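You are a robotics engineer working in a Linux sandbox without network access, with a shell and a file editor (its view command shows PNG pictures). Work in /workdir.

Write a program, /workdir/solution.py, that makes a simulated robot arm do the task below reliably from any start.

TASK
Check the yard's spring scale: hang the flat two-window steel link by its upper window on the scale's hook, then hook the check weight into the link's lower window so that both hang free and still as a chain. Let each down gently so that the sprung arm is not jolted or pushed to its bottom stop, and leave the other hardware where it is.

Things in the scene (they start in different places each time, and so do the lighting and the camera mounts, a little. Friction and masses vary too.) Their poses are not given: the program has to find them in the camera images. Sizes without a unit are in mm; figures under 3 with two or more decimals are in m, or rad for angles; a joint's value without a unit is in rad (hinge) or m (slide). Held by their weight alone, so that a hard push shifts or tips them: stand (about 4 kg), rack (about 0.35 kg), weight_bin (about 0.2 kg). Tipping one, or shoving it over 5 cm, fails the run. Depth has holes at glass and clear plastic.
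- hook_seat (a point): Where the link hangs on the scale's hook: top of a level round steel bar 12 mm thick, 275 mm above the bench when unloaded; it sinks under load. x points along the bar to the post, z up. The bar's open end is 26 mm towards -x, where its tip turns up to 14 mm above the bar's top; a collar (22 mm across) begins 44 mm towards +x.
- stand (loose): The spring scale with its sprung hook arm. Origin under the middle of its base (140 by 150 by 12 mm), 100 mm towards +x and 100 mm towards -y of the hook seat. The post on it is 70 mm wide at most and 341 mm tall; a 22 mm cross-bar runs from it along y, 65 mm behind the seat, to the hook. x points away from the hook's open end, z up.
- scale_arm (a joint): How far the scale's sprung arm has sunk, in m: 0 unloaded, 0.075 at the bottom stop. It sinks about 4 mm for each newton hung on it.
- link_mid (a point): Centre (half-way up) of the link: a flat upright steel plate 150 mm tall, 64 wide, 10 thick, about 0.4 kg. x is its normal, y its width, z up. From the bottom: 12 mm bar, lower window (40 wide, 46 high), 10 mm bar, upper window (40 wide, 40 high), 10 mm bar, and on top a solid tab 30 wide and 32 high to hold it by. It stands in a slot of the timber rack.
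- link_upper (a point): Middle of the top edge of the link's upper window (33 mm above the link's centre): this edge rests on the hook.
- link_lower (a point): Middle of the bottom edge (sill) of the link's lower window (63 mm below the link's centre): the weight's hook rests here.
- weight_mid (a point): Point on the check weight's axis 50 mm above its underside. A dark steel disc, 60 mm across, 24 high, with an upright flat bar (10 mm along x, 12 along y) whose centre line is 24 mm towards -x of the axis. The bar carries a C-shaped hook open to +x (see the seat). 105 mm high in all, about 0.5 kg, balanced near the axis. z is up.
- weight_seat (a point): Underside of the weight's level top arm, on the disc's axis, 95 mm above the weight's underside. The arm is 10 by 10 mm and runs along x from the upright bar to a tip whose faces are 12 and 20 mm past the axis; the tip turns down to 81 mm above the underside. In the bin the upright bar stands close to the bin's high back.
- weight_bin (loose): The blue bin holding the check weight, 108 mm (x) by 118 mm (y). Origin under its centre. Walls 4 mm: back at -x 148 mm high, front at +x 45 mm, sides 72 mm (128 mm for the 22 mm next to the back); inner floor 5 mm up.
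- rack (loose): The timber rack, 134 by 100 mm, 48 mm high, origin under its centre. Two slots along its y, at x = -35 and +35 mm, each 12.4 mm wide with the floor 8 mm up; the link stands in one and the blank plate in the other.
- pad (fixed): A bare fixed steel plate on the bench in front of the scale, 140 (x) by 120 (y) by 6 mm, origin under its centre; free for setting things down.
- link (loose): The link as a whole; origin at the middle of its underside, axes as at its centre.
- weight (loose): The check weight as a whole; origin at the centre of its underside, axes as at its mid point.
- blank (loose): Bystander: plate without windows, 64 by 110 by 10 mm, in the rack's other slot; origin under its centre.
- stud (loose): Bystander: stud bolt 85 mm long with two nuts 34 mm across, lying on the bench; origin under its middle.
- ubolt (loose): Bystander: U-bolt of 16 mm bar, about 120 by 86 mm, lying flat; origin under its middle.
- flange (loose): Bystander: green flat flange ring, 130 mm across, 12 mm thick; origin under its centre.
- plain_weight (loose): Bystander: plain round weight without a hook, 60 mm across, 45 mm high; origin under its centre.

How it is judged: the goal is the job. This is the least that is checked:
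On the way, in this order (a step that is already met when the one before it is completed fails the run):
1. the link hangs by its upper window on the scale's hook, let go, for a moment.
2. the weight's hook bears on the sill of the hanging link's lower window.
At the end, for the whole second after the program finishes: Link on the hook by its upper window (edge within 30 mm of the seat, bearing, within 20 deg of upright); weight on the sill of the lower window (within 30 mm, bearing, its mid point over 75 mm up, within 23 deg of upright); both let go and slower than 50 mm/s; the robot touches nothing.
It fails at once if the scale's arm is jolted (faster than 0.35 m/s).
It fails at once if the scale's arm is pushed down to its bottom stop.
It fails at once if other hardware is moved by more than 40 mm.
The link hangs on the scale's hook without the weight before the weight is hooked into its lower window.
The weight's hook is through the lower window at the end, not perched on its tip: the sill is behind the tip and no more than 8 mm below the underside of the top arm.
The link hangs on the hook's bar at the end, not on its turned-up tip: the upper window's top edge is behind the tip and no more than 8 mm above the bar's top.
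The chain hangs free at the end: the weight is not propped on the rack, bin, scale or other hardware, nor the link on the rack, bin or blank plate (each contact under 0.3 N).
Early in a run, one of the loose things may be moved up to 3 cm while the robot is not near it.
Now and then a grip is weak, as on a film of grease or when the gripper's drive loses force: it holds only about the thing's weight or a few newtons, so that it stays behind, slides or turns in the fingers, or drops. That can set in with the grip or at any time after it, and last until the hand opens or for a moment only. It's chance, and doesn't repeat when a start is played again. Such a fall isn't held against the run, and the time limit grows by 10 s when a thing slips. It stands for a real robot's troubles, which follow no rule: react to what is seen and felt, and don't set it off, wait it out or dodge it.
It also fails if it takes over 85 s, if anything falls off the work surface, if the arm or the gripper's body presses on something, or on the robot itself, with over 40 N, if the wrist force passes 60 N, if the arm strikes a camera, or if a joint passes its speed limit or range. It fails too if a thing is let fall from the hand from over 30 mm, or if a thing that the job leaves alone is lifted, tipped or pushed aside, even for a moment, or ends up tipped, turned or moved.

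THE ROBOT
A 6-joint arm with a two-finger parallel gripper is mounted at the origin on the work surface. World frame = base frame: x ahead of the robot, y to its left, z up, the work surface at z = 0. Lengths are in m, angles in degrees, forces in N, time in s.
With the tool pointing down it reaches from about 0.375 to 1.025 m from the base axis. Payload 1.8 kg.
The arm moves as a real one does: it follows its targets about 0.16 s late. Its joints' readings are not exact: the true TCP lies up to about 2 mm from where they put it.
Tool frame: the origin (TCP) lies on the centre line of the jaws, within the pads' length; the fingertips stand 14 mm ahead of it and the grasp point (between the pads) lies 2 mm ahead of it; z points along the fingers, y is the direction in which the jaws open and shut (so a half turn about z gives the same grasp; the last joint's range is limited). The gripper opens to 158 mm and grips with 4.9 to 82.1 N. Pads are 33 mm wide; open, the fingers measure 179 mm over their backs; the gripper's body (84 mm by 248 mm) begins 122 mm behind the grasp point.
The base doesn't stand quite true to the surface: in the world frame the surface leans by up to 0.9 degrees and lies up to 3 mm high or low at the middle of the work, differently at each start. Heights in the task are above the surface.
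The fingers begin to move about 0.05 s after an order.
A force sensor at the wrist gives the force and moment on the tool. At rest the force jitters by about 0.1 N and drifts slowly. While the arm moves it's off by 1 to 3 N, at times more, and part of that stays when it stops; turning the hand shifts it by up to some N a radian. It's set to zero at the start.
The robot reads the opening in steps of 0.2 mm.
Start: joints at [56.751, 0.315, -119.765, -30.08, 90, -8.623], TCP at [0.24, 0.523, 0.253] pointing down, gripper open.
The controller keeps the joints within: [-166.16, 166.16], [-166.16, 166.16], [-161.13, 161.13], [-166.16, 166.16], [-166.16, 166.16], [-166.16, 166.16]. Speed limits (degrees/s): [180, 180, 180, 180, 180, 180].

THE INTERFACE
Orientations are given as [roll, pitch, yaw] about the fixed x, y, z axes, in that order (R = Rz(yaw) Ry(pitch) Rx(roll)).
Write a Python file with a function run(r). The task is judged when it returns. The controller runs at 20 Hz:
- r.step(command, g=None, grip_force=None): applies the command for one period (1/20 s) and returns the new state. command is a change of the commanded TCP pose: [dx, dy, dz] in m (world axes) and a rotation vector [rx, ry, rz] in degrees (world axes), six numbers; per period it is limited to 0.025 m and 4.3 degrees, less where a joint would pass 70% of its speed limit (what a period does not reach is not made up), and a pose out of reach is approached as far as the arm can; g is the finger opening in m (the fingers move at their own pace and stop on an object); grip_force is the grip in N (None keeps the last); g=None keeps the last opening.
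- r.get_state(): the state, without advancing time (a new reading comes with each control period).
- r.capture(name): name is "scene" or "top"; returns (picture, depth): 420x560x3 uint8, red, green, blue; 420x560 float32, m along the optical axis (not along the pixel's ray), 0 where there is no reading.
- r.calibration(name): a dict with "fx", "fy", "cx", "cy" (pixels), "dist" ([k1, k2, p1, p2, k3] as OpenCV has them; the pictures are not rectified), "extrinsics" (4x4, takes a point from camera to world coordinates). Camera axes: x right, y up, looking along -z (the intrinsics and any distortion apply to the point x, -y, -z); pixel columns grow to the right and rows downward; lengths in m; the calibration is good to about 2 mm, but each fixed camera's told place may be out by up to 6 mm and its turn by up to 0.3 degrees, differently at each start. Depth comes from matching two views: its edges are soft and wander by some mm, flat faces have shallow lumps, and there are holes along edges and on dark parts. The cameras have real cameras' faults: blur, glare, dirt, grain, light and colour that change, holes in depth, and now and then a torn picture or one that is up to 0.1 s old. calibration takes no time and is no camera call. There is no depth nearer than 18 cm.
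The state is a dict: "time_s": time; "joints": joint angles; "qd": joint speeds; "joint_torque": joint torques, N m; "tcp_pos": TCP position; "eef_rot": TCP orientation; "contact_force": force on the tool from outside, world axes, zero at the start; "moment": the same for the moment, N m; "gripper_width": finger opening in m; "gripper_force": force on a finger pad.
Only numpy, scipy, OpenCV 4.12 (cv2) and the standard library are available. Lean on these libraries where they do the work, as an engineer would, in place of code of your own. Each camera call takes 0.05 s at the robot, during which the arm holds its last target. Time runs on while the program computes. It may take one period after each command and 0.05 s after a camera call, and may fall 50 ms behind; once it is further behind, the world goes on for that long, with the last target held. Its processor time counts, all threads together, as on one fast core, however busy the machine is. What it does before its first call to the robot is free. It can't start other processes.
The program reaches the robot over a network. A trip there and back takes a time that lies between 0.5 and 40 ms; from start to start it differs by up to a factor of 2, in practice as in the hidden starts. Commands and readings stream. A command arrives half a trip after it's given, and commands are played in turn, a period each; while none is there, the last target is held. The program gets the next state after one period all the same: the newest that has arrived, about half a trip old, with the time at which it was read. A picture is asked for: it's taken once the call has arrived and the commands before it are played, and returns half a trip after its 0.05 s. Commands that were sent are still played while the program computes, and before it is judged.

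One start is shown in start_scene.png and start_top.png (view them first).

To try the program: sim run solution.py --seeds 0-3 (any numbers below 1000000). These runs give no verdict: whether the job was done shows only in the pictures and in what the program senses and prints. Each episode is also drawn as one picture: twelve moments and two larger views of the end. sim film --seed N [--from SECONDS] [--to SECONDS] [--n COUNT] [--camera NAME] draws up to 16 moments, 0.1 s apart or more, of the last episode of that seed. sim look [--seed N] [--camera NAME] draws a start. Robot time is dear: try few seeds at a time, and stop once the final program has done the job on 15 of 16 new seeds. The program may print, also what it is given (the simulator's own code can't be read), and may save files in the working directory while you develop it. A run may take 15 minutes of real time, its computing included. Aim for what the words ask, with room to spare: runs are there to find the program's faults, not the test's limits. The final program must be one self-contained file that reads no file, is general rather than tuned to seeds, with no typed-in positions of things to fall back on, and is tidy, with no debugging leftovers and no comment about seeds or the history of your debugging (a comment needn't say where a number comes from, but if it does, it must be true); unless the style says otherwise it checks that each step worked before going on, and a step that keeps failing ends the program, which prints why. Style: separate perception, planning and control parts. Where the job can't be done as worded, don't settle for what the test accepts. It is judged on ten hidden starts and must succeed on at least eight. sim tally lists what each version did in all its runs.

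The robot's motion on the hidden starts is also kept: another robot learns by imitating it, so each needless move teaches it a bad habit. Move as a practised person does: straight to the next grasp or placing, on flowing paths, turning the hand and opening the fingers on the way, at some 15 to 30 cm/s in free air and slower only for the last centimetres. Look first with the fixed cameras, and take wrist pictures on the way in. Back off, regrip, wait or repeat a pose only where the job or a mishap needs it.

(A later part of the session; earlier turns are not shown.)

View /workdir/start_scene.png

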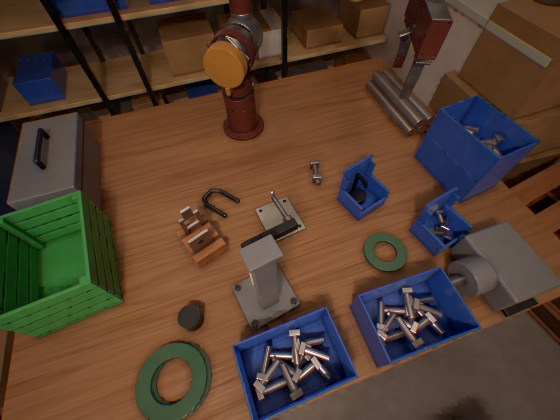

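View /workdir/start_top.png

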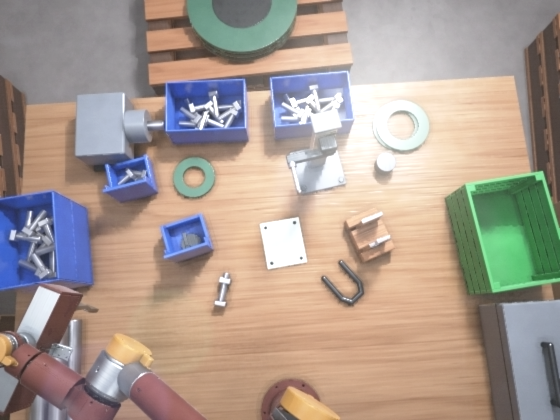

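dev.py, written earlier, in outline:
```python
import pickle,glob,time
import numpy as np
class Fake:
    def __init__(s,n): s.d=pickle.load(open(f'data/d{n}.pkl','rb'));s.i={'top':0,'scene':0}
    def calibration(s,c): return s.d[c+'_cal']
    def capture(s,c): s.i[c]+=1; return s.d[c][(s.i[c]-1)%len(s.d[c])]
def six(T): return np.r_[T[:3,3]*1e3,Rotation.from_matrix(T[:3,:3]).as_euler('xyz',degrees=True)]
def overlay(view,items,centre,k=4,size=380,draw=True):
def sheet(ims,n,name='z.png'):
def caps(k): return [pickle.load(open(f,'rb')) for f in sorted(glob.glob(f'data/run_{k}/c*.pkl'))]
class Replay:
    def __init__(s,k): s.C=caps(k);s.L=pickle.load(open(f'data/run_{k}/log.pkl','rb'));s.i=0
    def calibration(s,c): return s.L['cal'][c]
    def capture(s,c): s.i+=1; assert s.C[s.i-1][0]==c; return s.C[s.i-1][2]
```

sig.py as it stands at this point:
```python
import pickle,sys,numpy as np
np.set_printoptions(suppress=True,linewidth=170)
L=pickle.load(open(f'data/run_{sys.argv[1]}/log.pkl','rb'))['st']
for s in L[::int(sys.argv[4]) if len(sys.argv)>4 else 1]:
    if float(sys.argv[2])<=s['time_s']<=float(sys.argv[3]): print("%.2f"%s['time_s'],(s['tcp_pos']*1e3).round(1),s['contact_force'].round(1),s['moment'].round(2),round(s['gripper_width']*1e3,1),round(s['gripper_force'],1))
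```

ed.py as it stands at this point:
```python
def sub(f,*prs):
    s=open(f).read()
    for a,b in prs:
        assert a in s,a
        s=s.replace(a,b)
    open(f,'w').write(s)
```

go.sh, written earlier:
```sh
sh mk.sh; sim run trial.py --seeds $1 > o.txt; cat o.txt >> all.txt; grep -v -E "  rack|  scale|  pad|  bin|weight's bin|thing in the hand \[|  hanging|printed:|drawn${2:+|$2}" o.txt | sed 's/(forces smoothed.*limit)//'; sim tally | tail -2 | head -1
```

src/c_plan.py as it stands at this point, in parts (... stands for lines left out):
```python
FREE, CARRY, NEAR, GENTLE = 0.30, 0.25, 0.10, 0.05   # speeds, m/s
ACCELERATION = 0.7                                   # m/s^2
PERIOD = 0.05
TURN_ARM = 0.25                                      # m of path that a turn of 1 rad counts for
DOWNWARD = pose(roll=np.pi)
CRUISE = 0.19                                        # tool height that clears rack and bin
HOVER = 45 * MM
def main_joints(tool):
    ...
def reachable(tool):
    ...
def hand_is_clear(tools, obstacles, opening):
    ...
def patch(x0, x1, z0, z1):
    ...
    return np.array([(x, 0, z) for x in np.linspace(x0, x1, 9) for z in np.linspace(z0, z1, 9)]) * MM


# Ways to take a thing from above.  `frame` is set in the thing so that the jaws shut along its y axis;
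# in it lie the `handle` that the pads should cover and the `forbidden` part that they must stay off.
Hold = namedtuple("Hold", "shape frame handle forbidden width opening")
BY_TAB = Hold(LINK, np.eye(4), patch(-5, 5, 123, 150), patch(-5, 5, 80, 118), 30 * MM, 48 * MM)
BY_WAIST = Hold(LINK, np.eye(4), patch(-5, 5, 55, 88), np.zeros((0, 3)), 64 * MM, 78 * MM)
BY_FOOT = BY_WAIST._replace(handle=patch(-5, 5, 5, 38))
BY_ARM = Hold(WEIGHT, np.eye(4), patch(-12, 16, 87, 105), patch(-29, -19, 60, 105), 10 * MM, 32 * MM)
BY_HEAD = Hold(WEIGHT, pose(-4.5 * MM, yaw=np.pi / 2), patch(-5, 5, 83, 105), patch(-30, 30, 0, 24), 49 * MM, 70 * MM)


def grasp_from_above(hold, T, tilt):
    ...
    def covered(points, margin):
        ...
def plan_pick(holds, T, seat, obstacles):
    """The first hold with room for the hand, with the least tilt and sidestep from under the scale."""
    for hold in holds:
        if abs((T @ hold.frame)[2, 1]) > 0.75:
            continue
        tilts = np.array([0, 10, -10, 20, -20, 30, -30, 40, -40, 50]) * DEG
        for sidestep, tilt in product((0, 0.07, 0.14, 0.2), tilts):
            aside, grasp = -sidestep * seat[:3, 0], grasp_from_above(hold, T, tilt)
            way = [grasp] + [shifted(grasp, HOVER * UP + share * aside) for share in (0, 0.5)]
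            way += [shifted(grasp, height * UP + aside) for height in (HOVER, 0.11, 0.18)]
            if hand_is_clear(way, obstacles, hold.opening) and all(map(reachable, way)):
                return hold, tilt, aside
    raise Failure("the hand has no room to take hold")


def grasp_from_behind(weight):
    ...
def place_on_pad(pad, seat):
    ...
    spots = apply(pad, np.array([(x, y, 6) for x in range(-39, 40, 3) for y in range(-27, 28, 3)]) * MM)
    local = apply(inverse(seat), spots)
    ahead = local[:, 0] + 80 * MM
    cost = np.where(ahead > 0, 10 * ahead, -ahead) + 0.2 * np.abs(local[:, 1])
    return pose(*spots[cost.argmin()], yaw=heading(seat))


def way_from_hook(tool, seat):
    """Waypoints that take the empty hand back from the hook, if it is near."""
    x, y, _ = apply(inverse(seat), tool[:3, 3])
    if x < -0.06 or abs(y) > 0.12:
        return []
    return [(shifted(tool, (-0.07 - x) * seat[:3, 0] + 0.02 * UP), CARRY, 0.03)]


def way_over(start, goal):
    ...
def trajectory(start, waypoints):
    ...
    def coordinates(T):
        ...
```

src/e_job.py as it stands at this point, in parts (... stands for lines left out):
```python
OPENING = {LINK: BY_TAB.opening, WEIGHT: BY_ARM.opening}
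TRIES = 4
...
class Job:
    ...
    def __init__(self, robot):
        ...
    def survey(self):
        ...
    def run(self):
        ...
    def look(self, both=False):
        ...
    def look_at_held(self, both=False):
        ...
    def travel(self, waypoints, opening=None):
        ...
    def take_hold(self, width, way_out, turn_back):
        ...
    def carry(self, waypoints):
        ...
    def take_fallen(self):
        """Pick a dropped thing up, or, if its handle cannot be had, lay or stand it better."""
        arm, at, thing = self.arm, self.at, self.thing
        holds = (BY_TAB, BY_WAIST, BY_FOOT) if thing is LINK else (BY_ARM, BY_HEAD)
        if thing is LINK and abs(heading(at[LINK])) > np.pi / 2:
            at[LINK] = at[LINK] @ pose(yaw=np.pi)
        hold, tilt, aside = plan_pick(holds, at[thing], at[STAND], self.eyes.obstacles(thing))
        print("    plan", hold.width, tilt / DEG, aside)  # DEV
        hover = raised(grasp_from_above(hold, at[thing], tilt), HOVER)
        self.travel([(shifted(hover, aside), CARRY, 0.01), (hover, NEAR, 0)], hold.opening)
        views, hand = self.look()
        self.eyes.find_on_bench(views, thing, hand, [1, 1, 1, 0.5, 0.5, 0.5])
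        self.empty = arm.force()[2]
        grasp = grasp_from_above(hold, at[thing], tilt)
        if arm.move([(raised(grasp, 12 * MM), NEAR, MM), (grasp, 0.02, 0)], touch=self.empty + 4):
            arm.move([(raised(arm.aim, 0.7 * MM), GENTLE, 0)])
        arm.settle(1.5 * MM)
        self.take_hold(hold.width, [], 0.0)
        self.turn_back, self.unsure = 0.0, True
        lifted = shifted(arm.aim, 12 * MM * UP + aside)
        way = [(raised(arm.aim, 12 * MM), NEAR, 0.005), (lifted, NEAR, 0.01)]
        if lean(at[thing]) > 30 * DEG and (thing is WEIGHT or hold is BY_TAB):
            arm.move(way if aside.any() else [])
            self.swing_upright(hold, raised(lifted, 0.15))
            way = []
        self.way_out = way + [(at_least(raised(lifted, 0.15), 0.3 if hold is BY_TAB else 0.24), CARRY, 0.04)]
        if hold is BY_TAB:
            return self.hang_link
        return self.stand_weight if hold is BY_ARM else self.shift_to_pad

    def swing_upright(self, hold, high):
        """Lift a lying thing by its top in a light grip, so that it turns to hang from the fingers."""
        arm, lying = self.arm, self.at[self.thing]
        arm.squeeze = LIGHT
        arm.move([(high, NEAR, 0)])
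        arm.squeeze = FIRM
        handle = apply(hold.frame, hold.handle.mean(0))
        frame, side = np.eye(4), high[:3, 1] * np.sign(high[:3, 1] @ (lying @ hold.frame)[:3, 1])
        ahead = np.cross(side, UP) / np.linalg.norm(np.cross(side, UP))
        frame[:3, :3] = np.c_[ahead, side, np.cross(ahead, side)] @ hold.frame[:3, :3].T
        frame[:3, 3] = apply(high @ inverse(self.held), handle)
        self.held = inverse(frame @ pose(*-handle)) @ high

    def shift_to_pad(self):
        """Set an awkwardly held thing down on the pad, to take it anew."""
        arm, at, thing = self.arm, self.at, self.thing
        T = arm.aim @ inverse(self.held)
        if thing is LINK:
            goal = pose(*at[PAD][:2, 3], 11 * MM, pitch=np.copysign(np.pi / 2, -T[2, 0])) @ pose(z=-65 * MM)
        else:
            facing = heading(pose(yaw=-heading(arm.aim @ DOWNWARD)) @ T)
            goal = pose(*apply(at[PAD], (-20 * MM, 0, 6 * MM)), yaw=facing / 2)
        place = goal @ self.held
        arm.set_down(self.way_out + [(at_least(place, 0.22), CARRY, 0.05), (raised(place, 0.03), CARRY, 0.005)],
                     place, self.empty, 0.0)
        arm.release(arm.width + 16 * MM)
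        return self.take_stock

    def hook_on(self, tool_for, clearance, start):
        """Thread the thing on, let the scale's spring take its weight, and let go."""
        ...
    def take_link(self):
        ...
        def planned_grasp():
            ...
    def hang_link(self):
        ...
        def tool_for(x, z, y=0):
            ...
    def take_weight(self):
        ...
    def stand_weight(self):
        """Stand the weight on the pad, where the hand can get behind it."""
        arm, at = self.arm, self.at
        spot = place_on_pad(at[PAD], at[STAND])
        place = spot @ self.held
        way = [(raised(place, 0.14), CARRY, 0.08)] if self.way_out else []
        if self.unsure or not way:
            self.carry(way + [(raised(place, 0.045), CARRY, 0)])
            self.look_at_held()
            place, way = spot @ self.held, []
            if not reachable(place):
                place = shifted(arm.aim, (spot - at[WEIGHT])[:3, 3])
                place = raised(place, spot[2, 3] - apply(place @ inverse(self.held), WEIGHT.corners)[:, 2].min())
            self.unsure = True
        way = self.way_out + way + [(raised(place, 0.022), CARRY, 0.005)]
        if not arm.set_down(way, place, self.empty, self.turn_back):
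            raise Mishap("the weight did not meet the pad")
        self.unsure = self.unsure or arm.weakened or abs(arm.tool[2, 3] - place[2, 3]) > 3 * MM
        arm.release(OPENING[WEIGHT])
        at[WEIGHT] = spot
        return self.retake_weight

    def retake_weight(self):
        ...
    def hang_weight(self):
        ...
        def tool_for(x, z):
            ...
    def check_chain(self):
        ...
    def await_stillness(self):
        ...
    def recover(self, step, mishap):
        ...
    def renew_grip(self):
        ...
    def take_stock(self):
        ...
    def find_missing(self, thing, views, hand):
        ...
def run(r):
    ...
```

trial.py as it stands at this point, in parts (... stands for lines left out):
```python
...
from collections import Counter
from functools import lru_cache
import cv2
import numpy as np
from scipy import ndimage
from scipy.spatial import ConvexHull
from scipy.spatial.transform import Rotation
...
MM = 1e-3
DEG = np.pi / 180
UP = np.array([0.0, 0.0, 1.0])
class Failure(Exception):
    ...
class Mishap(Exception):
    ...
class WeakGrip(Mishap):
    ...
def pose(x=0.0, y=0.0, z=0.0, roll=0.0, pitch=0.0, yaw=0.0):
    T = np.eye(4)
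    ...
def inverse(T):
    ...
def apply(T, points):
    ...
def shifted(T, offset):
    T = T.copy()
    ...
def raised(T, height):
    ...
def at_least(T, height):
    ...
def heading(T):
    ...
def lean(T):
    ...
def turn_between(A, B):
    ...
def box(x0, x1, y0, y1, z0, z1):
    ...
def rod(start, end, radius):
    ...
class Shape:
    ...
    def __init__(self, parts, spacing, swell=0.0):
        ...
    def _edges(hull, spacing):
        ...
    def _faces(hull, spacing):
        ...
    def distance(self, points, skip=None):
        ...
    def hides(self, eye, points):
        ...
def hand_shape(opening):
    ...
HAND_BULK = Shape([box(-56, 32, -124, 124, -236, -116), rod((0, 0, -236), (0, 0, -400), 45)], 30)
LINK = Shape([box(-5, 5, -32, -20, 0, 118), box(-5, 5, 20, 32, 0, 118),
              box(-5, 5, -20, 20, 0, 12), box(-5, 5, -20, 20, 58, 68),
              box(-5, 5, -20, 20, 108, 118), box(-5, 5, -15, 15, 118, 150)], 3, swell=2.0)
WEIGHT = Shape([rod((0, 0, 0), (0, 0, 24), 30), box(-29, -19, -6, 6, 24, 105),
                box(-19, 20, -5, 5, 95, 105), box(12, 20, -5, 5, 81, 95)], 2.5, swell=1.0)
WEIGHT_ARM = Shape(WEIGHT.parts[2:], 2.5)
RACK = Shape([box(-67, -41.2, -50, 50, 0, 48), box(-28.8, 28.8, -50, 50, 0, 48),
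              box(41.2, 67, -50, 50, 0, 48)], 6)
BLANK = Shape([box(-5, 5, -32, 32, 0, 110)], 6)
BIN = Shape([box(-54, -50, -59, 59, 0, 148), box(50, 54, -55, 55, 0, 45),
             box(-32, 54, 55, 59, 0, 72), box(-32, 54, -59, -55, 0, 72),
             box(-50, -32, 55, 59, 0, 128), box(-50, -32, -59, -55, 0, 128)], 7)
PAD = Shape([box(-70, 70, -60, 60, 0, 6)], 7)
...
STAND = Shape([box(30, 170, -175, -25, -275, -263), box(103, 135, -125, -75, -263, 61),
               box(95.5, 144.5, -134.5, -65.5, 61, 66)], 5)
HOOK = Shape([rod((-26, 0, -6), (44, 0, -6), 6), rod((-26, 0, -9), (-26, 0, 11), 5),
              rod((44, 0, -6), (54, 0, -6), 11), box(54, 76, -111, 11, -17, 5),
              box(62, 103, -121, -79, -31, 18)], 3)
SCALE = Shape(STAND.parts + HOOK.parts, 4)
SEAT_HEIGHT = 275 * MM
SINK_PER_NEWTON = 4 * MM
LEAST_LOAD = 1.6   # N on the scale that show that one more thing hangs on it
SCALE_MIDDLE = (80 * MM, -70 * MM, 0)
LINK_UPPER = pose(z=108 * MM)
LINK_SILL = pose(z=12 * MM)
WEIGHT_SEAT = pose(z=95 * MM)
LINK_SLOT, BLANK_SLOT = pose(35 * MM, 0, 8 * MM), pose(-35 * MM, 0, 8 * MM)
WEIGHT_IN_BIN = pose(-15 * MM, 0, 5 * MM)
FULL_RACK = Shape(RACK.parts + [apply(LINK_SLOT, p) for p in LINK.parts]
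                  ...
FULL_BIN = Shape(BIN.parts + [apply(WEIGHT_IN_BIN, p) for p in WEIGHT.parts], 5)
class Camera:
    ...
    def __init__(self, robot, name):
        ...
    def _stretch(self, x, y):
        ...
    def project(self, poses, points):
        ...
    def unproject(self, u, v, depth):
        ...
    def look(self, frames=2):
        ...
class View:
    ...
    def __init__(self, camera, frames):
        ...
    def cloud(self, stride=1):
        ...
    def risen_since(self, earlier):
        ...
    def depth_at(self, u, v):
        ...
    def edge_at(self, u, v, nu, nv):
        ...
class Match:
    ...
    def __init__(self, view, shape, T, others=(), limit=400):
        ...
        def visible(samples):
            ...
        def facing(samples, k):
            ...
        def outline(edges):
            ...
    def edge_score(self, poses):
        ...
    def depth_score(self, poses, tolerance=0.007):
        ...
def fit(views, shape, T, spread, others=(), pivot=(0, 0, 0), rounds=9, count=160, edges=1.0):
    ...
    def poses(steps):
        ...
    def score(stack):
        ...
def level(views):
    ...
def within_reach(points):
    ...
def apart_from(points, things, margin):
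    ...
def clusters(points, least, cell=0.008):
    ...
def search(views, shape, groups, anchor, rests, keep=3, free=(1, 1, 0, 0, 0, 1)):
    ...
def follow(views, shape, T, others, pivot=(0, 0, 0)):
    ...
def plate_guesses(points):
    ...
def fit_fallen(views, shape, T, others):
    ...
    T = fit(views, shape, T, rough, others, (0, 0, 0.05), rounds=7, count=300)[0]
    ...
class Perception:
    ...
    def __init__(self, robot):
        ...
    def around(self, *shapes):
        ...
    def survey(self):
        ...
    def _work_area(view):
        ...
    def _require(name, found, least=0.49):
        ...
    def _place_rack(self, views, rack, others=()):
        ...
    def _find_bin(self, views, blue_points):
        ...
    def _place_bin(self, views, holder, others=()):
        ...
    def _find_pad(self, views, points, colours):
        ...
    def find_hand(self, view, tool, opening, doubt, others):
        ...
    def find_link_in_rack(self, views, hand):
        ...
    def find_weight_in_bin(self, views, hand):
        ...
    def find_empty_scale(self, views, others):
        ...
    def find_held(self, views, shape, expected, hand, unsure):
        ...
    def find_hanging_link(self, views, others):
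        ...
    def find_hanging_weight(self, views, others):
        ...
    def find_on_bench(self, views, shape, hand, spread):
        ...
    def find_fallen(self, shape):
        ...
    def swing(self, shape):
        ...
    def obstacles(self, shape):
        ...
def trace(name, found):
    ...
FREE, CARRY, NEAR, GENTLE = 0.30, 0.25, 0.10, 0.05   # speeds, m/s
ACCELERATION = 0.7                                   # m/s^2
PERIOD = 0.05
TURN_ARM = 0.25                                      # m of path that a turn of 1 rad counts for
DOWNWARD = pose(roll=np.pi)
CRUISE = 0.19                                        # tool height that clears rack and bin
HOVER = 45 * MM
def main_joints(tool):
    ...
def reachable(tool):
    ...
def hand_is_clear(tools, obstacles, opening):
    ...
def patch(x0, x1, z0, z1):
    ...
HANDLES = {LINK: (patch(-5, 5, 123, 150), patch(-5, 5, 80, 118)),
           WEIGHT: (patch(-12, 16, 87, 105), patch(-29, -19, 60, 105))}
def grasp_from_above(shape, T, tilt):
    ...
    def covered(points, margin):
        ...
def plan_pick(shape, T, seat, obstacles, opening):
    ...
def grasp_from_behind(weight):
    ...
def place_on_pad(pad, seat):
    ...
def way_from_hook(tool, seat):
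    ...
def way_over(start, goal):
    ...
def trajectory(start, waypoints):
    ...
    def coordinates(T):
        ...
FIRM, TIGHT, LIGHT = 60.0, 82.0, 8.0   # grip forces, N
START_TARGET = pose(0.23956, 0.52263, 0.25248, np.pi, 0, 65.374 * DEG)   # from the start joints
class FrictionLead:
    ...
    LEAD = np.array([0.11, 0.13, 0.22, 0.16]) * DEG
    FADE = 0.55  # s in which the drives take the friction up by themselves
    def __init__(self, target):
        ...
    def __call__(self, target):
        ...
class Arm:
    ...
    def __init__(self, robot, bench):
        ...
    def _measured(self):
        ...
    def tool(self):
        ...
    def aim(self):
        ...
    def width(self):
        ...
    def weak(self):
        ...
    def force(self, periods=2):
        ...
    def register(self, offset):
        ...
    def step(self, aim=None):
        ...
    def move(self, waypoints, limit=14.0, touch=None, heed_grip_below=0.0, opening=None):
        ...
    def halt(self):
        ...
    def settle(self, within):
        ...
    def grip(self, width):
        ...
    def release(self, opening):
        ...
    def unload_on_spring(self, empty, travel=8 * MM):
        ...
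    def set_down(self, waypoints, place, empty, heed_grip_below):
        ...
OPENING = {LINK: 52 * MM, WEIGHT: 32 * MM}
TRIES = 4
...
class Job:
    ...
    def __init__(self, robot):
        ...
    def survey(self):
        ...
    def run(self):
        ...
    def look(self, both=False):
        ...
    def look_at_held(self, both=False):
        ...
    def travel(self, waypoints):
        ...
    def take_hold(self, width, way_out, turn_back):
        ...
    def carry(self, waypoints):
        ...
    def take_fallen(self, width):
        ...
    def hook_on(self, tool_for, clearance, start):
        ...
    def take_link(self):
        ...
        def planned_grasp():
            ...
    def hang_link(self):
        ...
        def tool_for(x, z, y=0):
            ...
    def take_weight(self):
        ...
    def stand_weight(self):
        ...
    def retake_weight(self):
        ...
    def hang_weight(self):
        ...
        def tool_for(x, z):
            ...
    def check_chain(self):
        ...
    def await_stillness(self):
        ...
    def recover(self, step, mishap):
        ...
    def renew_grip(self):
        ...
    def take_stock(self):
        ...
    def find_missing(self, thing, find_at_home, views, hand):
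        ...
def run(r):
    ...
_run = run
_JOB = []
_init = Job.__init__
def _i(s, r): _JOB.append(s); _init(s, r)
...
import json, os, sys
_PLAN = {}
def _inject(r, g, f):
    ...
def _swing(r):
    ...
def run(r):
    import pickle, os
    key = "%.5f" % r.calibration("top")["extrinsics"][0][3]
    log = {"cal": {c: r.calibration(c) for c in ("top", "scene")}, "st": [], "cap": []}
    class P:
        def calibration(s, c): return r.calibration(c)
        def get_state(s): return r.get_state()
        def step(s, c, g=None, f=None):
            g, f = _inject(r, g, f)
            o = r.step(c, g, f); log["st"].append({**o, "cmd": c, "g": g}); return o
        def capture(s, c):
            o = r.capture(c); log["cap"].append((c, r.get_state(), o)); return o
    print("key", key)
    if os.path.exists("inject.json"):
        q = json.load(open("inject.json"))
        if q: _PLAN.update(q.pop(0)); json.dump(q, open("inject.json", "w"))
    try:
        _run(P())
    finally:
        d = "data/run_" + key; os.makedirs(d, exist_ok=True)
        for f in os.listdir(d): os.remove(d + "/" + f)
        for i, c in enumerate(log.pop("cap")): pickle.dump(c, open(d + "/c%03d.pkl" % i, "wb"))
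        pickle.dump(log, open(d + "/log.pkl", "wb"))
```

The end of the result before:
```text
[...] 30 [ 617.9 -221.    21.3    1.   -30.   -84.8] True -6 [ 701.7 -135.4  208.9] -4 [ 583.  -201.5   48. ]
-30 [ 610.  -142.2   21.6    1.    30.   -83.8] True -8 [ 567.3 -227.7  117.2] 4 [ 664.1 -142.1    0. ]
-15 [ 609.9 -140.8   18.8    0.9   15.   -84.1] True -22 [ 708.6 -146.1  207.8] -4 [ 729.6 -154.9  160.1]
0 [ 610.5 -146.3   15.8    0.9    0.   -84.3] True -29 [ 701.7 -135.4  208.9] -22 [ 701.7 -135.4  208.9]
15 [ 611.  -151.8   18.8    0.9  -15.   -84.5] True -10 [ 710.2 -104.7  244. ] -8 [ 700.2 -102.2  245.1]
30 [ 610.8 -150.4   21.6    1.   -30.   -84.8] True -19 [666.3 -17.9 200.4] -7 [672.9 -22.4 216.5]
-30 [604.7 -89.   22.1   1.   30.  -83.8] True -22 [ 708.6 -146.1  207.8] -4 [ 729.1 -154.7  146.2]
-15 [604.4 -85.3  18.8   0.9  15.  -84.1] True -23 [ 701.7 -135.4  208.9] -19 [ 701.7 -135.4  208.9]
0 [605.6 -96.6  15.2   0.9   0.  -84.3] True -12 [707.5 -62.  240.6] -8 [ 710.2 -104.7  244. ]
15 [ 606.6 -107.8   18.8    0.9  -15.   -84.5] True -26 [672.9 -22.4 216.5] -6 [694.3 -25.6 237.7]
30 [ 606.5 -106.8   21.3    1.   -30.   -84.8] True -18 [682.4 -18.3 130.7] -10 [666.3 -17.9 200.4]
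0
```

```bash
cd /workdir; cat > mc.py <<'E'
from dev import *
import dev,sys,builtins
rng=np.random.default_rng(int(sys.argv[1]));U=rng.uniform
N={LINK:'link',WEIGHT:'weight',STAND:'stand',HOOK:'hook',BIN:'bin',RACK:'rack',BLANK:'blank'}
BULK=Shape([box(-56,28,-124,124,-236,-122),HAND_BULK.parts[1]],30)
dev.print=lambda *a:None
worst={};tl=Counter()
class A(Arm):
    def __init__(s,r,b): s.bench=np.eye(4);s.target=START_TARGET;s.opening=.158;s.held_width=None;s.weak_for=0;s.weakened=False;s.state={'time_s':0};s.n=0
    def _measured(s): return s.target
    width=property(lambda s:s.held_width or s.opening)
    def force(s,p=2): return np.array([0,0,-5. if s.held_width else 0])
    def step(s,aim=None):
        if aim is None: return
        q=main_joints(aim)[0];note('speed',-np.abs(q-main_joints(s.target)[0]).max()/DEG*20);note('elbow',-q[2]/DEG)
        s.target=aim;s.n+=1
        if s.n%2: return
        fr=sys._getframe()
        while not fr.f_code.co_name.endswith(('_link','_weight','_chain')): fr=fr.f_back
        st=fr.f_code.co_name
        for sh,n in N.items():
            if sh is J.thing: continue
            P=apply(inverse(aim)@J.at[sh],sh.edges[::3,0])
            note((st,'palm',n),BULK.distance(P).min()*1e3);note((st,'fing',n),hand_shape(round(s.width*1e3)).distance(P).min()*1e3)
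            if s.held_width and 'hook_on' not in (sys._getframe(2).f_code.co_name,): note((st,'held',n),J.thing.distance(apply(J.held,P)).min()*1e3)
    def settle(s,w):pass
    def grip(s,w): s.held_width=w
    def release(s,o): s.held_width=None;s.opening=o
    def unload_on_spring(s,e):pass
    def set_down(s,w,p,*a,**k): s.move(w+[(p,.05,0)]);return True
def note(k,v): worst[k]=min(worst.get(k,1e9),v)
class Pc(Perception):
    def __init__(s,r): s.at={};s.clutter=np.zeros((0,3))
    def survey(s):
        a=s.at;sg=rng.choice([-1,1]);th=U(0,7);a[STAND]=a[HOOK]=pose(U(.595,.66)+.03*np.cos(th),U(-.045,.06)+.03*np.sin(th),.275,yaw=U(-16,16)*DEG)
        a[RACK]=pose(U(.47,.54),sg*U(.25,.305),yaw=U(-20,20)*DEG);e=rng.choice([-.035,.035]);a[LINK]=a[RACK]@pose(e,U(-.008,.008),.008);a[BLANK]=a[RACK]@pose(-e,0,.008)
        a[BIN]=pose(U(.47,.53),-sg*U(.25,.3),yaw=U(-20,20)*DEG);a[WEIGHT]=a[BIN]@pose(U(-.017,-.011),U(-.018,.018),.005,yaw=U(-8,8)*DEG);a[PAD]=pose(U(.47,.5),U(-.04,.04),yaw=U(-8,8)*DEG);return np.eye(4)
for m in 'find_link_in_rack find_weight_in_bin find_empty_scale find_hanging_weight'.split(): setattr(Pc,m,lambda *a:None)
Pc.find_hanging_link=lambda s,*a:(.275-s.at[HOOK][2,3])*250
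Pc.find_held=lambda s,v,sh,T,*a:s.at.__setitem__(sh,T)
Job.look=lambda s,both=False:([0],[(0,s.arm.tool)])
pp=plan_pick
def pp2(*a): o=pp(*a);tl[(o[0].width,round(o[1]/DEG),o[2].any())]+=1;return o
dev.Arm=A;dev.Perception=Pc;dev.plan_pick=pp2
for i in range(150):
    J=Job(None)
    try:J.run()
    except Failure as f: print(f,six(J.at[STAND]),six(J.at[PAD]))
print(tl)
for k,v in worst.items():
    if v<16: print(k,round(v,1))
E
time OMP_NUM_THREADS=1 python3 mc.py 0
```

```text
Counter({(0.03, 0, np.False_): 300, (0.01, 0, np.False_): 150})
speed -107.9
elbow -158.4
('hang_link', 'fing', 'hook') 9.0
('hang_link', 'held', 'rack') 1.2
('take_weight', 'fing', 'link') 4.8
('take_weight', 'fing', 'bin') 8.1
('stand_weight', 'fing', 'bin') 14.7
('stand_weight', 'held', 'bin') 5.8
('hang_weight', 'fing', 'link') 4.6
('hang_weight', 'palm', 'hook') 5.4
('hang_weight', 'fing', 'hook') 8.9
('check_chain', 'fing', 'link') 15.5
('check_chain', 'palm', 'hook') 8.1

real	0m26.160s
user	0m26.070s
sys	0m0.064s
```

```bash
cd /workdir; echo '[{"in":"stand_weight","at":34,"n":5},{"in":"hang_weight","at":20,"n":5},{},{"in":"hang_link","at":48,"n":5},{"in":"hang_weight","at":16,"n":400,"f":7}]' > inject.json; sh go.sh 9-13 "hand err|  link \[|  weight \["
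```

```text
seed 9: ran (25.86 s, 0.39 s of it while the program computed)
  peaks : {'wrist_N': 9.2, 'joint_speed': 0.51}
    key 0.30544
        held [-1.1, 0.8, 0.3, 0.1, 0.7, -0.9] 0.92
        load 3.36 trim -1.1
        link on hook [0.4, 0.9, -0.0, 0.9, -0.1, -0.7] 3.28
        held [-0.9, -0.1, -0.4, -0.1, 0.8, -0.2] 0.79
        link on hook [0.1, 1.3, 0.0, -0.5, -0.5, 0.4] 3.53
        load 6.19 trim 0.0
        link on hook [0.8, 0.8, 0.0, 0.3, -0.2, 0.1] 9.48
        weight on sill [-0.6, -0.5, -0.6, 0.7, -0.6, -2.2] 0
    Done: the link hangs on the scale and the weight hangs in the link.
seed 10: ran (43.07 s, 1.2 s of it while the program computed)
  peaks : {'wrist_N': 10.34, 'joint_speed': 0.54}
    key 0.28726
        held [-2.8, -0.0, -0.4, -0.1, 0.8, -0.3] 0.92
        load 3.24 trim -0.0
        link on hook [0.7, 0.1, 0.0, -0.0, -0.0, -0.6] 3.49
    INJECT {'in': 'hang_weight', 'at': 20, 'n': 5, 'k': 21} [0.563 0.001 0.164]
        held [68.0, -2.8, 58.2, 10.9, -65.5, -12.0] 0.4
        link on hook [0.5, 0.4, -0.0, 0.0, -0.3, 0.1] 3.55
    The weight is not held firm and upright: back to the pad with it.
    21.8 s, stand weight: it slipped out of the fingers
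        link on hook [0.2, 0.5, -0.0, 0.2, -0.5, -0.5] 3.45
        fallen thing [586.0, 9.3, -3.4, 1.5, 0.4, -2.1] 0.63
        plan 0.01 10.0 [ 0. -0.  0.]
        on bench [0.0, 0.1, 0.4, 0.3, 0.3, 0.1] 0.63
        held [0.7, 1.5, 1.8, 0.4, -0.5, -2.6] 0.85
        on bench [3.5, -0.5, 0.0, 0.0, 0.0, 0.1] 0.82
        held [1.1, 0.1, -0.2, 0.2, -0.1, -0.7] 0.72
        link on hook [0.3, -0.0, -0.0, -0.1, -0.0, 0.4] 3.54
        load 5.77 trim -0.6
        link on hook [0.3, -0.5, 0.0, -0.8, -0.5, 1.0] 8.92
        weight on sill [0.2, 1.7, 0.7, 0.8, 0.5, 1.1] 0
    Done: the link hangs on the scale and the weight hangs in the link.
seed 11: ran (13.32 s, 1.02 s of it while the program computed)
  peaks : {'wrist_N': 6.18, 'joint_speed': 0.23}
    key 0.28108
    INJECT {'in': 'hang_link', 'at': 48, 'n': 5, 'k': 49} [0.54  0.042 0.324]
    8.6 s, hang link: it slipped out of the fingers
        fallen thing [569.2, 119.9, 26.6, 89.4, -3.2, 152.2] 0.75
    Giving up: the hand has no room to take hold.
seed 12: ran (44.52 s, 1.38 s of it while the program computed)
  peaks : {'wrist_N': 12.31, 'joint_speed': 0.49}
    key 0.27064
        held [-2.5, 0.1, -1.3, -0.0, 0.7, -0.3] 0.82
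        load 4.63 trim -2.0
        link on hook [1.6, 0.2, 0.0, 1.2, -0.6, -1.3] 4.76
    INJECT {'in': 'stand_weight', 'at': 34, 'n': 5, 'k': 35} [0.503 0.107 0.252]
    16.5 s, stand weight: it slipped out of the fingers
        link on hook [1.0, 0.5, -0.0, 1.0, 0.0, -0.7] 4.65
        fallen thing [448.0, 88.3, 25.3, 32.0, -89.0, -116.6] 0.85
        plan 0.01 -20.0 [ 0. -0.  0.]
        on bench [0.9, -0.4, -0.1, 0.0, -0.2, 0.2] 0.83
        held [3.9, 0.5, -6.7, 0.4, -4.4, -3.2] 0.88
        on bench [-2.7, -1.8, 0.0, 0.0, 0.0, 2.4] 0.91
    36.5 s, hang weight: the grip is weak
        held [-0.7, 0.1, -0.1, -0.1, 0.4, 0.1] 0.65
        link on hook [20.8, 0.4, -0.0, -1.7, 0.8, 0.9] 4.6
        load 5.35 trim -0.6
        link on hook [23.4, 2.8, -0.1, -3.5, -0.7, 7.8] 10.98
        weight on sill [-2.1, 4.4, -2.6, 2.1, 0.2, -0.8] 0
    Done: the link hangs on the scale and the weight hangs in the link.
seed 13: ran (34.52 s, 0.64 s of it while the program computed)
  peaks : {'wrist_N': 7.67, 'joint_speed': 0.54}
    key 0.31292
        held [-2.9, 0.2, -1.4, 0.1, 0.9, -0.4] 0.89
        load 4.16 trim -1.2
        link on hook [1.3, 0.9, 0.0, -0.9, 0.1, -0.1] 4.2
    INJECT {'in': 'hang_weight', 'at': 16, 'n': 400, 'f': 7, 'k': 17} [0.534 0.035 0.155]
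        held [-0.1, -0.4, -0.1, -0.1, 0.1, -0.4] 0.75
        link on hook [1.1, 0.9, 0.0, -0.5, 0.4, 1.3] 4.07
    The weight is not held firm and upright: back to the pad with it.
        held [-5.5, 0.4, -1.8, 0.1, 2.9, 0.4] 0.91
        on bench [3.6, -0.2, 0.0, 0.0, 0.0, -0.3] 0.91
        held [-17.5, 0.3, -7.7, -0.1, 9.7, 0.1] 0.78
        link on hook [0.8, 1.1, 0.0, -0.4, 0.4, 1.7] 4.22
        load 3.75 trim 0.0
        link on hook [1.1, 1.0, -0.0, -0.8, -1.0, 2.3] 8.36
        weight on sill [-0.5, 0.3, 0.1, 0.9, -0.4, -3.0] 0
    Done: the link hangs on the scale and the weight hangs in the link.
5 run
version 10, trial.py: 5 runs, on seeds 9-13; peak wrist force 12 N, highest fall 129 mm, largest shift of a thing to be left alone 9 mm
```

```bash
cd /workdir; sim film --seed 12 --from 23 --to 41 --n 16; python3 sig.py 0.27064 27.5 41 4
```

View /workdir/pics/part_12_0.png

```text
picture: /workdir/pics/part_1_12.png
27.58 [435.3 183.8  94.6] [-1.2 -1.7 -4.8] [-1.27 -0.08 -0.01] 10.0 8.0
27.78 [432.9 183.9 112.3] [-0.5 -0.1 -7.6] [-1.17 -0.01  0.02] 10.0 8.0
27.98 [432.7 183.2 131.3] [-0.3 -2.4 -5.9] [-1.51 -0.13 -0.01] 10.0 8.0
28.18 [432.  183.4 150.2] [ 0.1 -1.2 -7. ] [-1.45 -0.12 -0.  ] 10.0 8.0
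28.38 [431.6 183.8 169.3] [ 0.2 -0.7 -5.6] [-1.21 -0.08  0.  ] 10.0 8.0
28.58 [433.  184.1 185.7] [ 0.2 -0.1 -6.2] [-1.09  0.01  0.02] 9.7 60.0
28.78 [434.9 184.2 198.9] [ 0.8  0.6 -6.6] [-1.21 -0.03  0.02] 9.7 60.0
28.98 [437.8 182.1 225.1] [-0.3  0.3 -5.3] [-1.07 -0.11 -0.03] 9.7 60.0
29.18 [443.1 169.7 239.1] [-2.  -1.  -4.9] [-1.25  0.06  0.1 ] 9.7 60.0
29.38 [453.2 147.8 242. ] [ 0.2 -0.5 -5. ] [-1.19 -0.37  0.01] 9.7 60.0
29.58 [463.9 124.6 243.3] [-0.1  0.9 -6.5] [-1.08 -0.56  0.01] 9.7 60.0
29.78 [474.5 101.4 244.2] [ 0.7 -0.2 -5.3] [-0.97 -0.72  0.03] 9.7 60.0
29.98 [485.2  78.2 245.1] [ 1.2 -0.6 -6.2] [-0.83 -0.87  0.01] 9.7 60.0
30.18 [495.9  55.  245.8] [-0.9  2.2 -6.5] [-0.68 -0.99  0.02] 9.7 60.0
30.38 [507.2  31.7 245. ] [-1.6 -1.5 -5. ] [-0.49 -1.    0.03] 9.7 60.0
30.58 [513.2  13.  230.4] [-2.  -1.1 -7.8] [-0.4  -0.85  0.05] 9.7 60.0
30.78 [520.    4.9 205.1] [ 0.7 -0.8 -5.4] [-0.32 -1.14  0.03] 9.7 60.0
30.98 [518.7   4.1 168.7] [-1.2  0.1 -8.7] [-0.29 -1.18  0.01] 9.7 60.0
31.18 [520.    1.9 154.2] [-0.1  0.7 -6.3] [-0.31 -1.15  0.08] 9.7 60.0
31.38 [521.    0.5 152.9] [-1.   0.  -5.5] [-0.19 -1.09  0.07] 9.7 60.0
31.71 [520.5  -0.2 151.9] [-0.6  0.  -5.3] [-0.16 -1.06  0.05] 9.7 60.0
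31.91 [523.8  -2.2 147.9] [-1.7 -0.7 -2.6] [-0.13 -1.    0.13] 9.7 60.0
32.11 [529.5  -1.  135.5] [ 2.5  0.3 -2.8] [ 0.08 -1.65 -0.14] 9.7 60.0
32.31 [528.8  -0.6 125.2] [ 2.  -2.1  0.8] [ 0.04 -1.48 -0.09] 9.7 60.0
32.51 [530.   -0.1 123.1] [ 0.1 -0.2  6.9] [ 0.36 -0.42  0.06] 24.9 0.0
32.71 [530.   -0.4 125.5] [ 6.  -0.5  4.7] [ 0.18 -1.21 -0.53] 31.9 0.0
32.91 [527.3  -1.5 128.4] [ 8.9 -5.4  3.4] [-0.49 -1.62 -0.52] 32.0 0.0
33.11 [519.1   1.5 130.8] [ 7.3 -3.3  6. ] [-0.23 -1.21 -0.32] 32.0 0.0
33.31 [505.7   5.7 129.2] [-1.4  0.7  2.2] [ 0.14 -0.16 -0.  ] 32.0 0.0
33.51 [497.    6.9 130.4] [-0.2  0.7 -1.1] [-0.05 -0.03  0.01] 32.0 0.0
33.71 [489.4   8.3 132.1] [-0.   0.9  0.1] [-0.02  0.17 -0.  ] 32.0 0.0
33.91 [482.9   9.2 136.2] [-0.4 -1.7  0.2] [-0.06  0.39 -0.01] 32.0 0.0
34.11 [476.   10.5 138.7] [ 0.9  1.1 -0.5] [ 0.05  0.56 -0.01] 32.0 0.0
34.31 [469.1  11.5 138.8] [-0.6  0.2  0.3] [ 0.08  0.77 -0.02] 32.0 0.0
34.51 [467.9  11.6 140.4] [ 0.  -0.3  0.2] [ 0.04  0.73 -0.02] 32.0 0.0
34.71 [466.8  11.8 140.5] [ 0.4 -0.3 -0.1] [ 0.05  0.77 -0.01] 32.0 0.0
35.03 [465.8  10.4 139.6] [-0.1  0.1  0. ] [ 0.09  0.74 -0.01] 32.0 0.0
35.23 [466.1  10.  139.4] [-0.2 -0.3  0.1] [ 0.09  0.72 -0.01] 32.0 0.0
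35.43 [472.3   7.  127.9] [-0.2  0.7  1.7] [0.08 0.71 0.01] 32.0 0.0
35.63 [481.1   3.3 101.3] [ 0.2 -1.3 -1.3] [0.04 0.75 0.01] 32.0 0.0
35.83 [485.2   1.7  87.4] [ 0.2 -0.1 -1. ] [0.03 0.78 0.  ] 32.0 0.0
36.03 [487.1   2.3  88.4] [-0.3  2.4  1.1] [0.37 0.78 0.18] 15.6 0.7
36.23 [487.1   2.3  88.3] [ 0.8  1.  -0.7] [0.2  0.7  0.13] 11.8 31.3
36.43 [486.9   2.1  91.6] [ 1.4  0.8 -2.6] [0.03 0.77 0.03] 11.8 22.1
36.63 [486.1   2.3  98.8] [-1.1  0.5  0.5] [0.04 0.89 0.03] 11.8 22.0
36.83 [486.2   2.4  97.9] [ 1.1  1.5 -0.2] [0.15 0.64 0.06] 26.1 0.0
37.03 [485.7   2.1  97. ] [-0.7  0.8  1.6] [ 0.    0.76 -0.03] 31.9 0.0
37.23 [486.6   1.7  88.4] [-0.2  0.1 -0.1] [ 0.02  0.78 -0.04] 32.0 0.0
37.43 [487.    1.8  88. ] [ 0.5  0.  -1. ] [-0.01  0.7   0.01] 11.6 60.0
37.63 [487.    1.8  88. ] [-0.2  0.2 -1.1] [0.07 0.87 0.02] 11.6 60.0
37.83 [483.6   2.6  92.3] [-0.8 -1.6 -8.3] [ 0.14  1.93 -0.02] 11.6 60.0
38.03 [487.1   9.  120.7] [-1.6 -2.5 -7. ] [-0.04  1.76 -0.09] 11.6 60.0
38.23 [500.8  30.8 144.7] [-0.8 -0.5 -6.4] [ 0.1   1.51 -0.03] 11.6 60.0
38.43 [517.9  60.9 156.5] [-0.5  1.8 -5.7] [0.26 1.53 0.03] 11.6 60.0
38.63 [530.6  81.9 164.7] [-0.6  1.9 -5.4] [0.4  1.54 0.11] 11.6 60.0
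38.83 [535.5  85.4 168.6] [-0.4 -0.2 -6.4] [0.23 1.54 0.01] 11.6 60.0
39.03 [536.7  85.5 169.8] [-0.  -0.6 -6.2] [ 0.21  1.56 -0.  ] 11.6 60.0
39.48 [537.4  85.8 170.6] [-0.1 -0.1 -6.1] [ 0.23  1.58 -0.01] 11.6 60.0
39.68 [537.3  86.1 170.2] [ 0.4  1.3 -5.5] [0.39 1.53 0.08] 11.6 60.0
39.88 [537.7  80.8 170.4] [-0.2  0.2 -6.6] [0.14 1.58 0.03] 11.6 60.0
40.08 [538.9  74.9 170.4] [-0.7  1.3 -5.8] [-0.06  1.62  0.01] 11.6 60.0
40.28 [540.4  68.9 171.3] [-1.2 -0.1 -7.7] [-0.13  1.65 -0.01] 11.6 60.0
40.48 [544.3  65.1 172.5] [-2.9 -0.9 -7.6] [-0.39  2.08 -0.07] 11.6 60.0
40.68 [562.8  65.3 173.8] [-0.3 -0.4 -6.6] [-0.44  1.61 -0.08] 11.6 60.0
40.88 [572.6  64.5 164.3] [ 0.6 -1.1 -7.1] [-0.4   1.62 -0.1 ] 11.6 60.0
```

```text
The path /workdir/pics/part_12_0.png does not exist. Please provide a valid path.
```

```bash
cd /workdir; python3 - <<'E'
from ed import sub
sub('src/c_plan.py',("def way_from_hook",'''def plan_set_down(shape, goal, held, obstacles):
    """The tool pose that sets a held thing down, tipped no more than the arm needs for reach and room."""
    for tip in sorted(range(-35, 36, 5), key=abs):
        T = goal @ pose(pitch=tip * DEG)
        tool = raised(T, apply(goal, shape.corners)[:, 2].min() - apply(T, shape.corners)[:, 2].min()) @ held
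        if reachable(tool) and hand_is_clear([tool, raised(tool, HOVER)], obstacles, BY_ARM.opening):
            return tool
    raise Failure("the hand has no room over the pad")


def way_from_hook'''),("[0, 10, -10, 20, -20, 30, -30, 40, -40, 50]","[0, 10, 20, -10, 30, -20, 40, -30, 50, -40]"),
("BY_WAIST = ","BY_FACES = Hold(LINK, pose(yaw=np.pi / 2), patch(-12, 12, 123, 150), np.zeros((0, 3)), 10 * MM, 32 * MM)\nBY_WAIST = "))
s=open('src/e_job.py').read()
a=s.index("        place = spot @ self.held\n");b=s.index("        way = self.way_out + way + [(raised(place, 0.022)")
s=s[:a]+'''        obstacles = self.eyes.obstacles(WEIGHT)
        place = plan_set_down(WEIGHT, spot, self.held, obstacles)
        way = [(raised(place, 0.14), CARRY, 0.08)] if self.way_out else []
        if self.unsure or not way:
            self.carry(way + [(raised(place, HOVER), CARRY, 0)])
            self.look_at_held()
            place, way, self.unsure = plan_set_down(WEIGHT, spot, self.held, obstacles), [], True
'''+s[b:]
a=s.index("    def swing_upright");b=s.index("        arm.set_down(self.way_out + [(at_least(place, 0.22)")
s=s[:a]+'''    def swing_upright(self, hold, high):
        """Lift a lying thing by its top in a light grip, so that it turns to hang from the fingers."""
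        arm = self.arm
        yaw = heading(high @ DOWNWARD)
        high = pose(*high[:3, 3], yaw=yaw) @ DOWNWARD
        arm.squeeze = LIGHT
        arm.move([(high, NEAR, 0)])
        arm.squeeze = FIRM
        if np.cos(heading(self.at[self.thing] @ hold.frame) - yaw) < 0:
            yaw += np.pi
        middle = hold.handle.mean(0)
        pivot = apply(high @ inverse(self.held) @ hold.frame, middle)
        self.held = inverse(pose(*pivot, yaw=yaw) @ pose(*-middle) @ inverse(hold.frame)) @ high

    def shift_to_pad(self):
        """Set an awkwardly held thing down on the pad, to take it anew."""
        arm, at, thing = self.arm, self.at, self.thing
        T = arm.aim @ inverse(self.held)
        middle = apply(at[PAD], (-20 * MM, 0, 6 * MM))
        if lean(T) > 45 * DEG:   # the link, flat: lay it with its tab away from the scale
            goal = pose(*middle, pitch=-np.pi / 2) @ pose(5 * MM, 0, -75 * MM, yaw=0 if T[2, 0] > 0 else np.pi)
        else:   # held crosswise: share the quarter turn between this grasp and the next
            goal = pose(*middle, yaw=heading(pose(yaw=-heading(arm.aim @ DOWNWARD)) @ T) / 2)
        place = plan_set_down(thing, goal, self.held, self.eyes.obstacles(thing))
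'''+s[b:]
open('src/e_job.py','w').write(s)
sub('src/e_job.py',("(BY_TAB, BY_WAIST, BY_FOOT) if","(BY_TAB, BY_FACES, BY_WAIST, BY_FOOT) if"),("and (thing is WEIGHT or hold is BY_TAB):","and hold is not BY_WAIST and hold is not BY_FOOT:"))
sub('logwrap.txt',('''        if q: _PLAN.update(q.pop(0)); json.dump(q, open("inject.json", "w"))''','''        _PLAN.update(q.get(key, {}))'''))
E
echo '{"0.30544":{"in":"stand_weight","at":34,"n":3},"0.28726":{"in":"hang_link","at":50,"n":3},"0.28108":{"in":"hang_link","at":48,"n":5},"0.27064":{"in":"stand_weight","at":27,"n":3}}' > inject.json; sh go.sh 9-12 "hand err|  link \[|  weight \["; grep drawn o.txt
```

```text
seed 9: ran (54.03 s, 2.33 s of it while the program computed)
  peaks : {'wrist_N': 42.63, 'joint_speed': 0.41}
    key 0.30544
        held [-1.6, 0.1, -0.1, -0.1, 0.9, -0.6] 0.93
        load 3.51 trim 0.0
        link on hook [0.9, 0.7, -0.0, 0.4, 0.1, 0.5] 3.45
    INJECT {'in': 'stand_weight', 'at': 34, 'n': 3, 'k': 35} [ 0.506 -0.124  0.251]
    15.6 s, stand weight: it slipped out of the fingers
        link on hook [0.3, 1.2, 0.0, 0.5, 0.1, -0.2] 3.25
        fallen thing [470.0, 12.2, 38.1, -108.1, 5.0, 22.5] 0.87
        plan 0.049 0.0 [0. 0. 0.]
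        on bench [-1.1, -0.9, -0.0, -0.0, 0.2, 0.1] 0.86
    24.2 s, take fallen: the hand met something
    24.5 s, take stock: the hand met something
        link on hook [1.0, 0.2, -0.0, 0.3, -0.3, 0.7] 3.28
        fallen thing [470.1, 12.1, 38.0, -108.3, 7.1, 20.7] 0.84
        plan 0.049 0.0 [0. 0. 0.]
        on bench [-1.9, -0.4, -0.0, -0.1, 0.0, -0.0] 0.82
    33.6 s, take fallen: the hand met something
    33.9 s, take stock: the hand met something
        link on hook [1.2, 1.1, 0.0, -0.5, -0.6, -0.1] 3.18
        fallen thing [470.0, 12.1, 39.0, -109.0, 1.5, 21.8] 0.81
        plan 0.049 0.0 [0. 0. 0.]
        on bench [-0.9, -0.5, 0.3, -0.0, -0.1, -0.0] 0.79
    43.3 s, take fallen: the hand met something
    43.6 s, take stock: the hand met something
        link on hook [1.1, 0.9, 0.0, 0.2, -0.6, -1.8] 3.23
        fallen thing [470.1, 12.0, 37.9, -108.5, 7.5, 20.7] 0.83
        plan 0.049 0.0 [0. 0. 0.]
        on bench [-1.8, -0.5, 0.1, -0.1, -0.0, -0.0] 0.83
    52.7 s, take fallen: the hand met something
    Giving up: 'take fallen' keeps failing.
seed 10: ran (13.47 s, 1.06 s of it while the program computed)
  peaks : {'wrist_N': 6.65, 'joint_speed': 0.25}
    key 0.28726
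    INJECT {'in': 'hang_link', 'at': 50, 'n': 3, 'k': 51} [ 0.586 -0.007  0.329]
    8.5 s, hang link: it slipped out of the fingers
        fallen thing [572.9, -51.5, 27.4, -90.2, 1.8, 172.5] 0.74
    Giving up: the hand has no room to take hold.
seed 11: stopped at 85.00 s: out of time (85.0 s, 4.13 s of it while the program computed)
  peaks : {'wrist_N': 18.23, 'joint_speed': 0.38}
    key 0.28108
    INJECT {'in': 'hang_link', 'at': 48, 'n': 5, 'k': 49} [0.539 0.041 0.324]
    8.6 s, hang link: it slipped out of the fingers
        fallen thing [568.6, 125.0, 27.9, 90.0, -3.3, 153.9] 0.77
        plan 0.01 0.0 [ 0. -0.  0.]
        on bench [-0.7, -0.6, -0.0, -0.1, 0.1, -0.1] 0.85
        fallen thing [434.5, 9.5, 33.3, 89.6, -2.7, 134.5] 0.62
        plan 0.01 29.999999999999996 [ 0. -0.  0.]
        on bench [-0.1, 0.1, 0.5, -0.1, -0.1, 0.1] 0.71
        fallen thing [428.2, 5.8, 33.1, 90.7, -1.8, 134.0] 0.62
        plan 0.01 20.0 [ 0. -0.  0.]
        on bench [-0.0, -1.0, 1.0, 0.2, -0.3, -0.2] 0.74
        fallen thing [412.9, 42.2, 12.5, 143.8, -84.4, 79.7] 0.79
        plan 0.03 29.999999999999996 [ 0. -0.  0.]
        on bench [0.3, -0.6, 0.2, -0.5, -0.4, 0.2] 0.82
        held [22.7, -0.3, -9.0, -0.2, -2.1, -0.2] 0.87
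        held [0.8, -0.4, -1.0, -0.0, -0.0, -0.2] 0.85
        load 3.92 trim -0.4
        link on hook [0.1, -0.4, -0.0, 1.6, -0.9, -0.2] 4.3
    74.5 s, retake weight: the hand met something
        link on hook [-0.2, -0.7, -0.0, 1.3, -0.3, 1.2] 3.91
        fallen thing [506.4, 126.5, 3.8, 3.4, -5.9, -12.6] 0.68
        plan 0.01 0.0 [ 0. -0.  0.]
        on bench [2.0, 1.7, -0.8, 0.5, -0.5, -0.0] 0.76
seed 12: ran (33.66 s, 1.62 s of it while the program computed)
  peaks : {'wrist_N': 11.68, 'joint_speed': 0.39}
    key 0.27064
        held [-2.4, 0.9, -1.3, 0.2, 0.5, 0.6] 0.82
        load 4.52 trim -1.1
        link on hook [1.2, 0.4, 0.0, 1.3, -0.7, -1.1] 4.7
    18.3 s, retake weight: the fingers closed to 19 mm, not 12 mm
        link on hook [0.6, 0.6, -0.0, 1.3, -0.4, -3.1] 4.77
        fallen thing [493.7, 95.2, 2.9, 0.9, 0.3, -26.9] 0.67
        plan 0.01 0.0 [ 0. -0.  0.]
        on bench [0.2, 0.0, -0.0, -0.1, -0.2, -0.2] 0.62
    INJECT {'in': 'stand_weight', 'at': 27, 'n': 3, 'k': 28} [0.496 0.082 0.251]
    28.6 s, stand weight: it slipped out of the fingers
        link on hook [0.6, 0.3, -0.0, 0.5, 0.3, -3.5] 4.82
        fallen thing [461.3, 52.7, 34.0, -93.8, -32.3, -8.6] 0.68
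    Giving up: the hand has no room to take hold.
4 run
version 11, trial.py: 4 runs, on seeds 9-12; peak wrist force 43 N, highest fall 151 mm, largest shift of a thing to be left alone 159 mm
seed 9 drawn, picture: /workdir/pics/film_39_9.png
seed 10 drawn, picture: /workdir/pics/film_39_10.png
seed 11 drawn, picture: /workdir/pics/film_39_11.png
seed 12 drawn, picture: /workdir/pics/film_39_12.png
```

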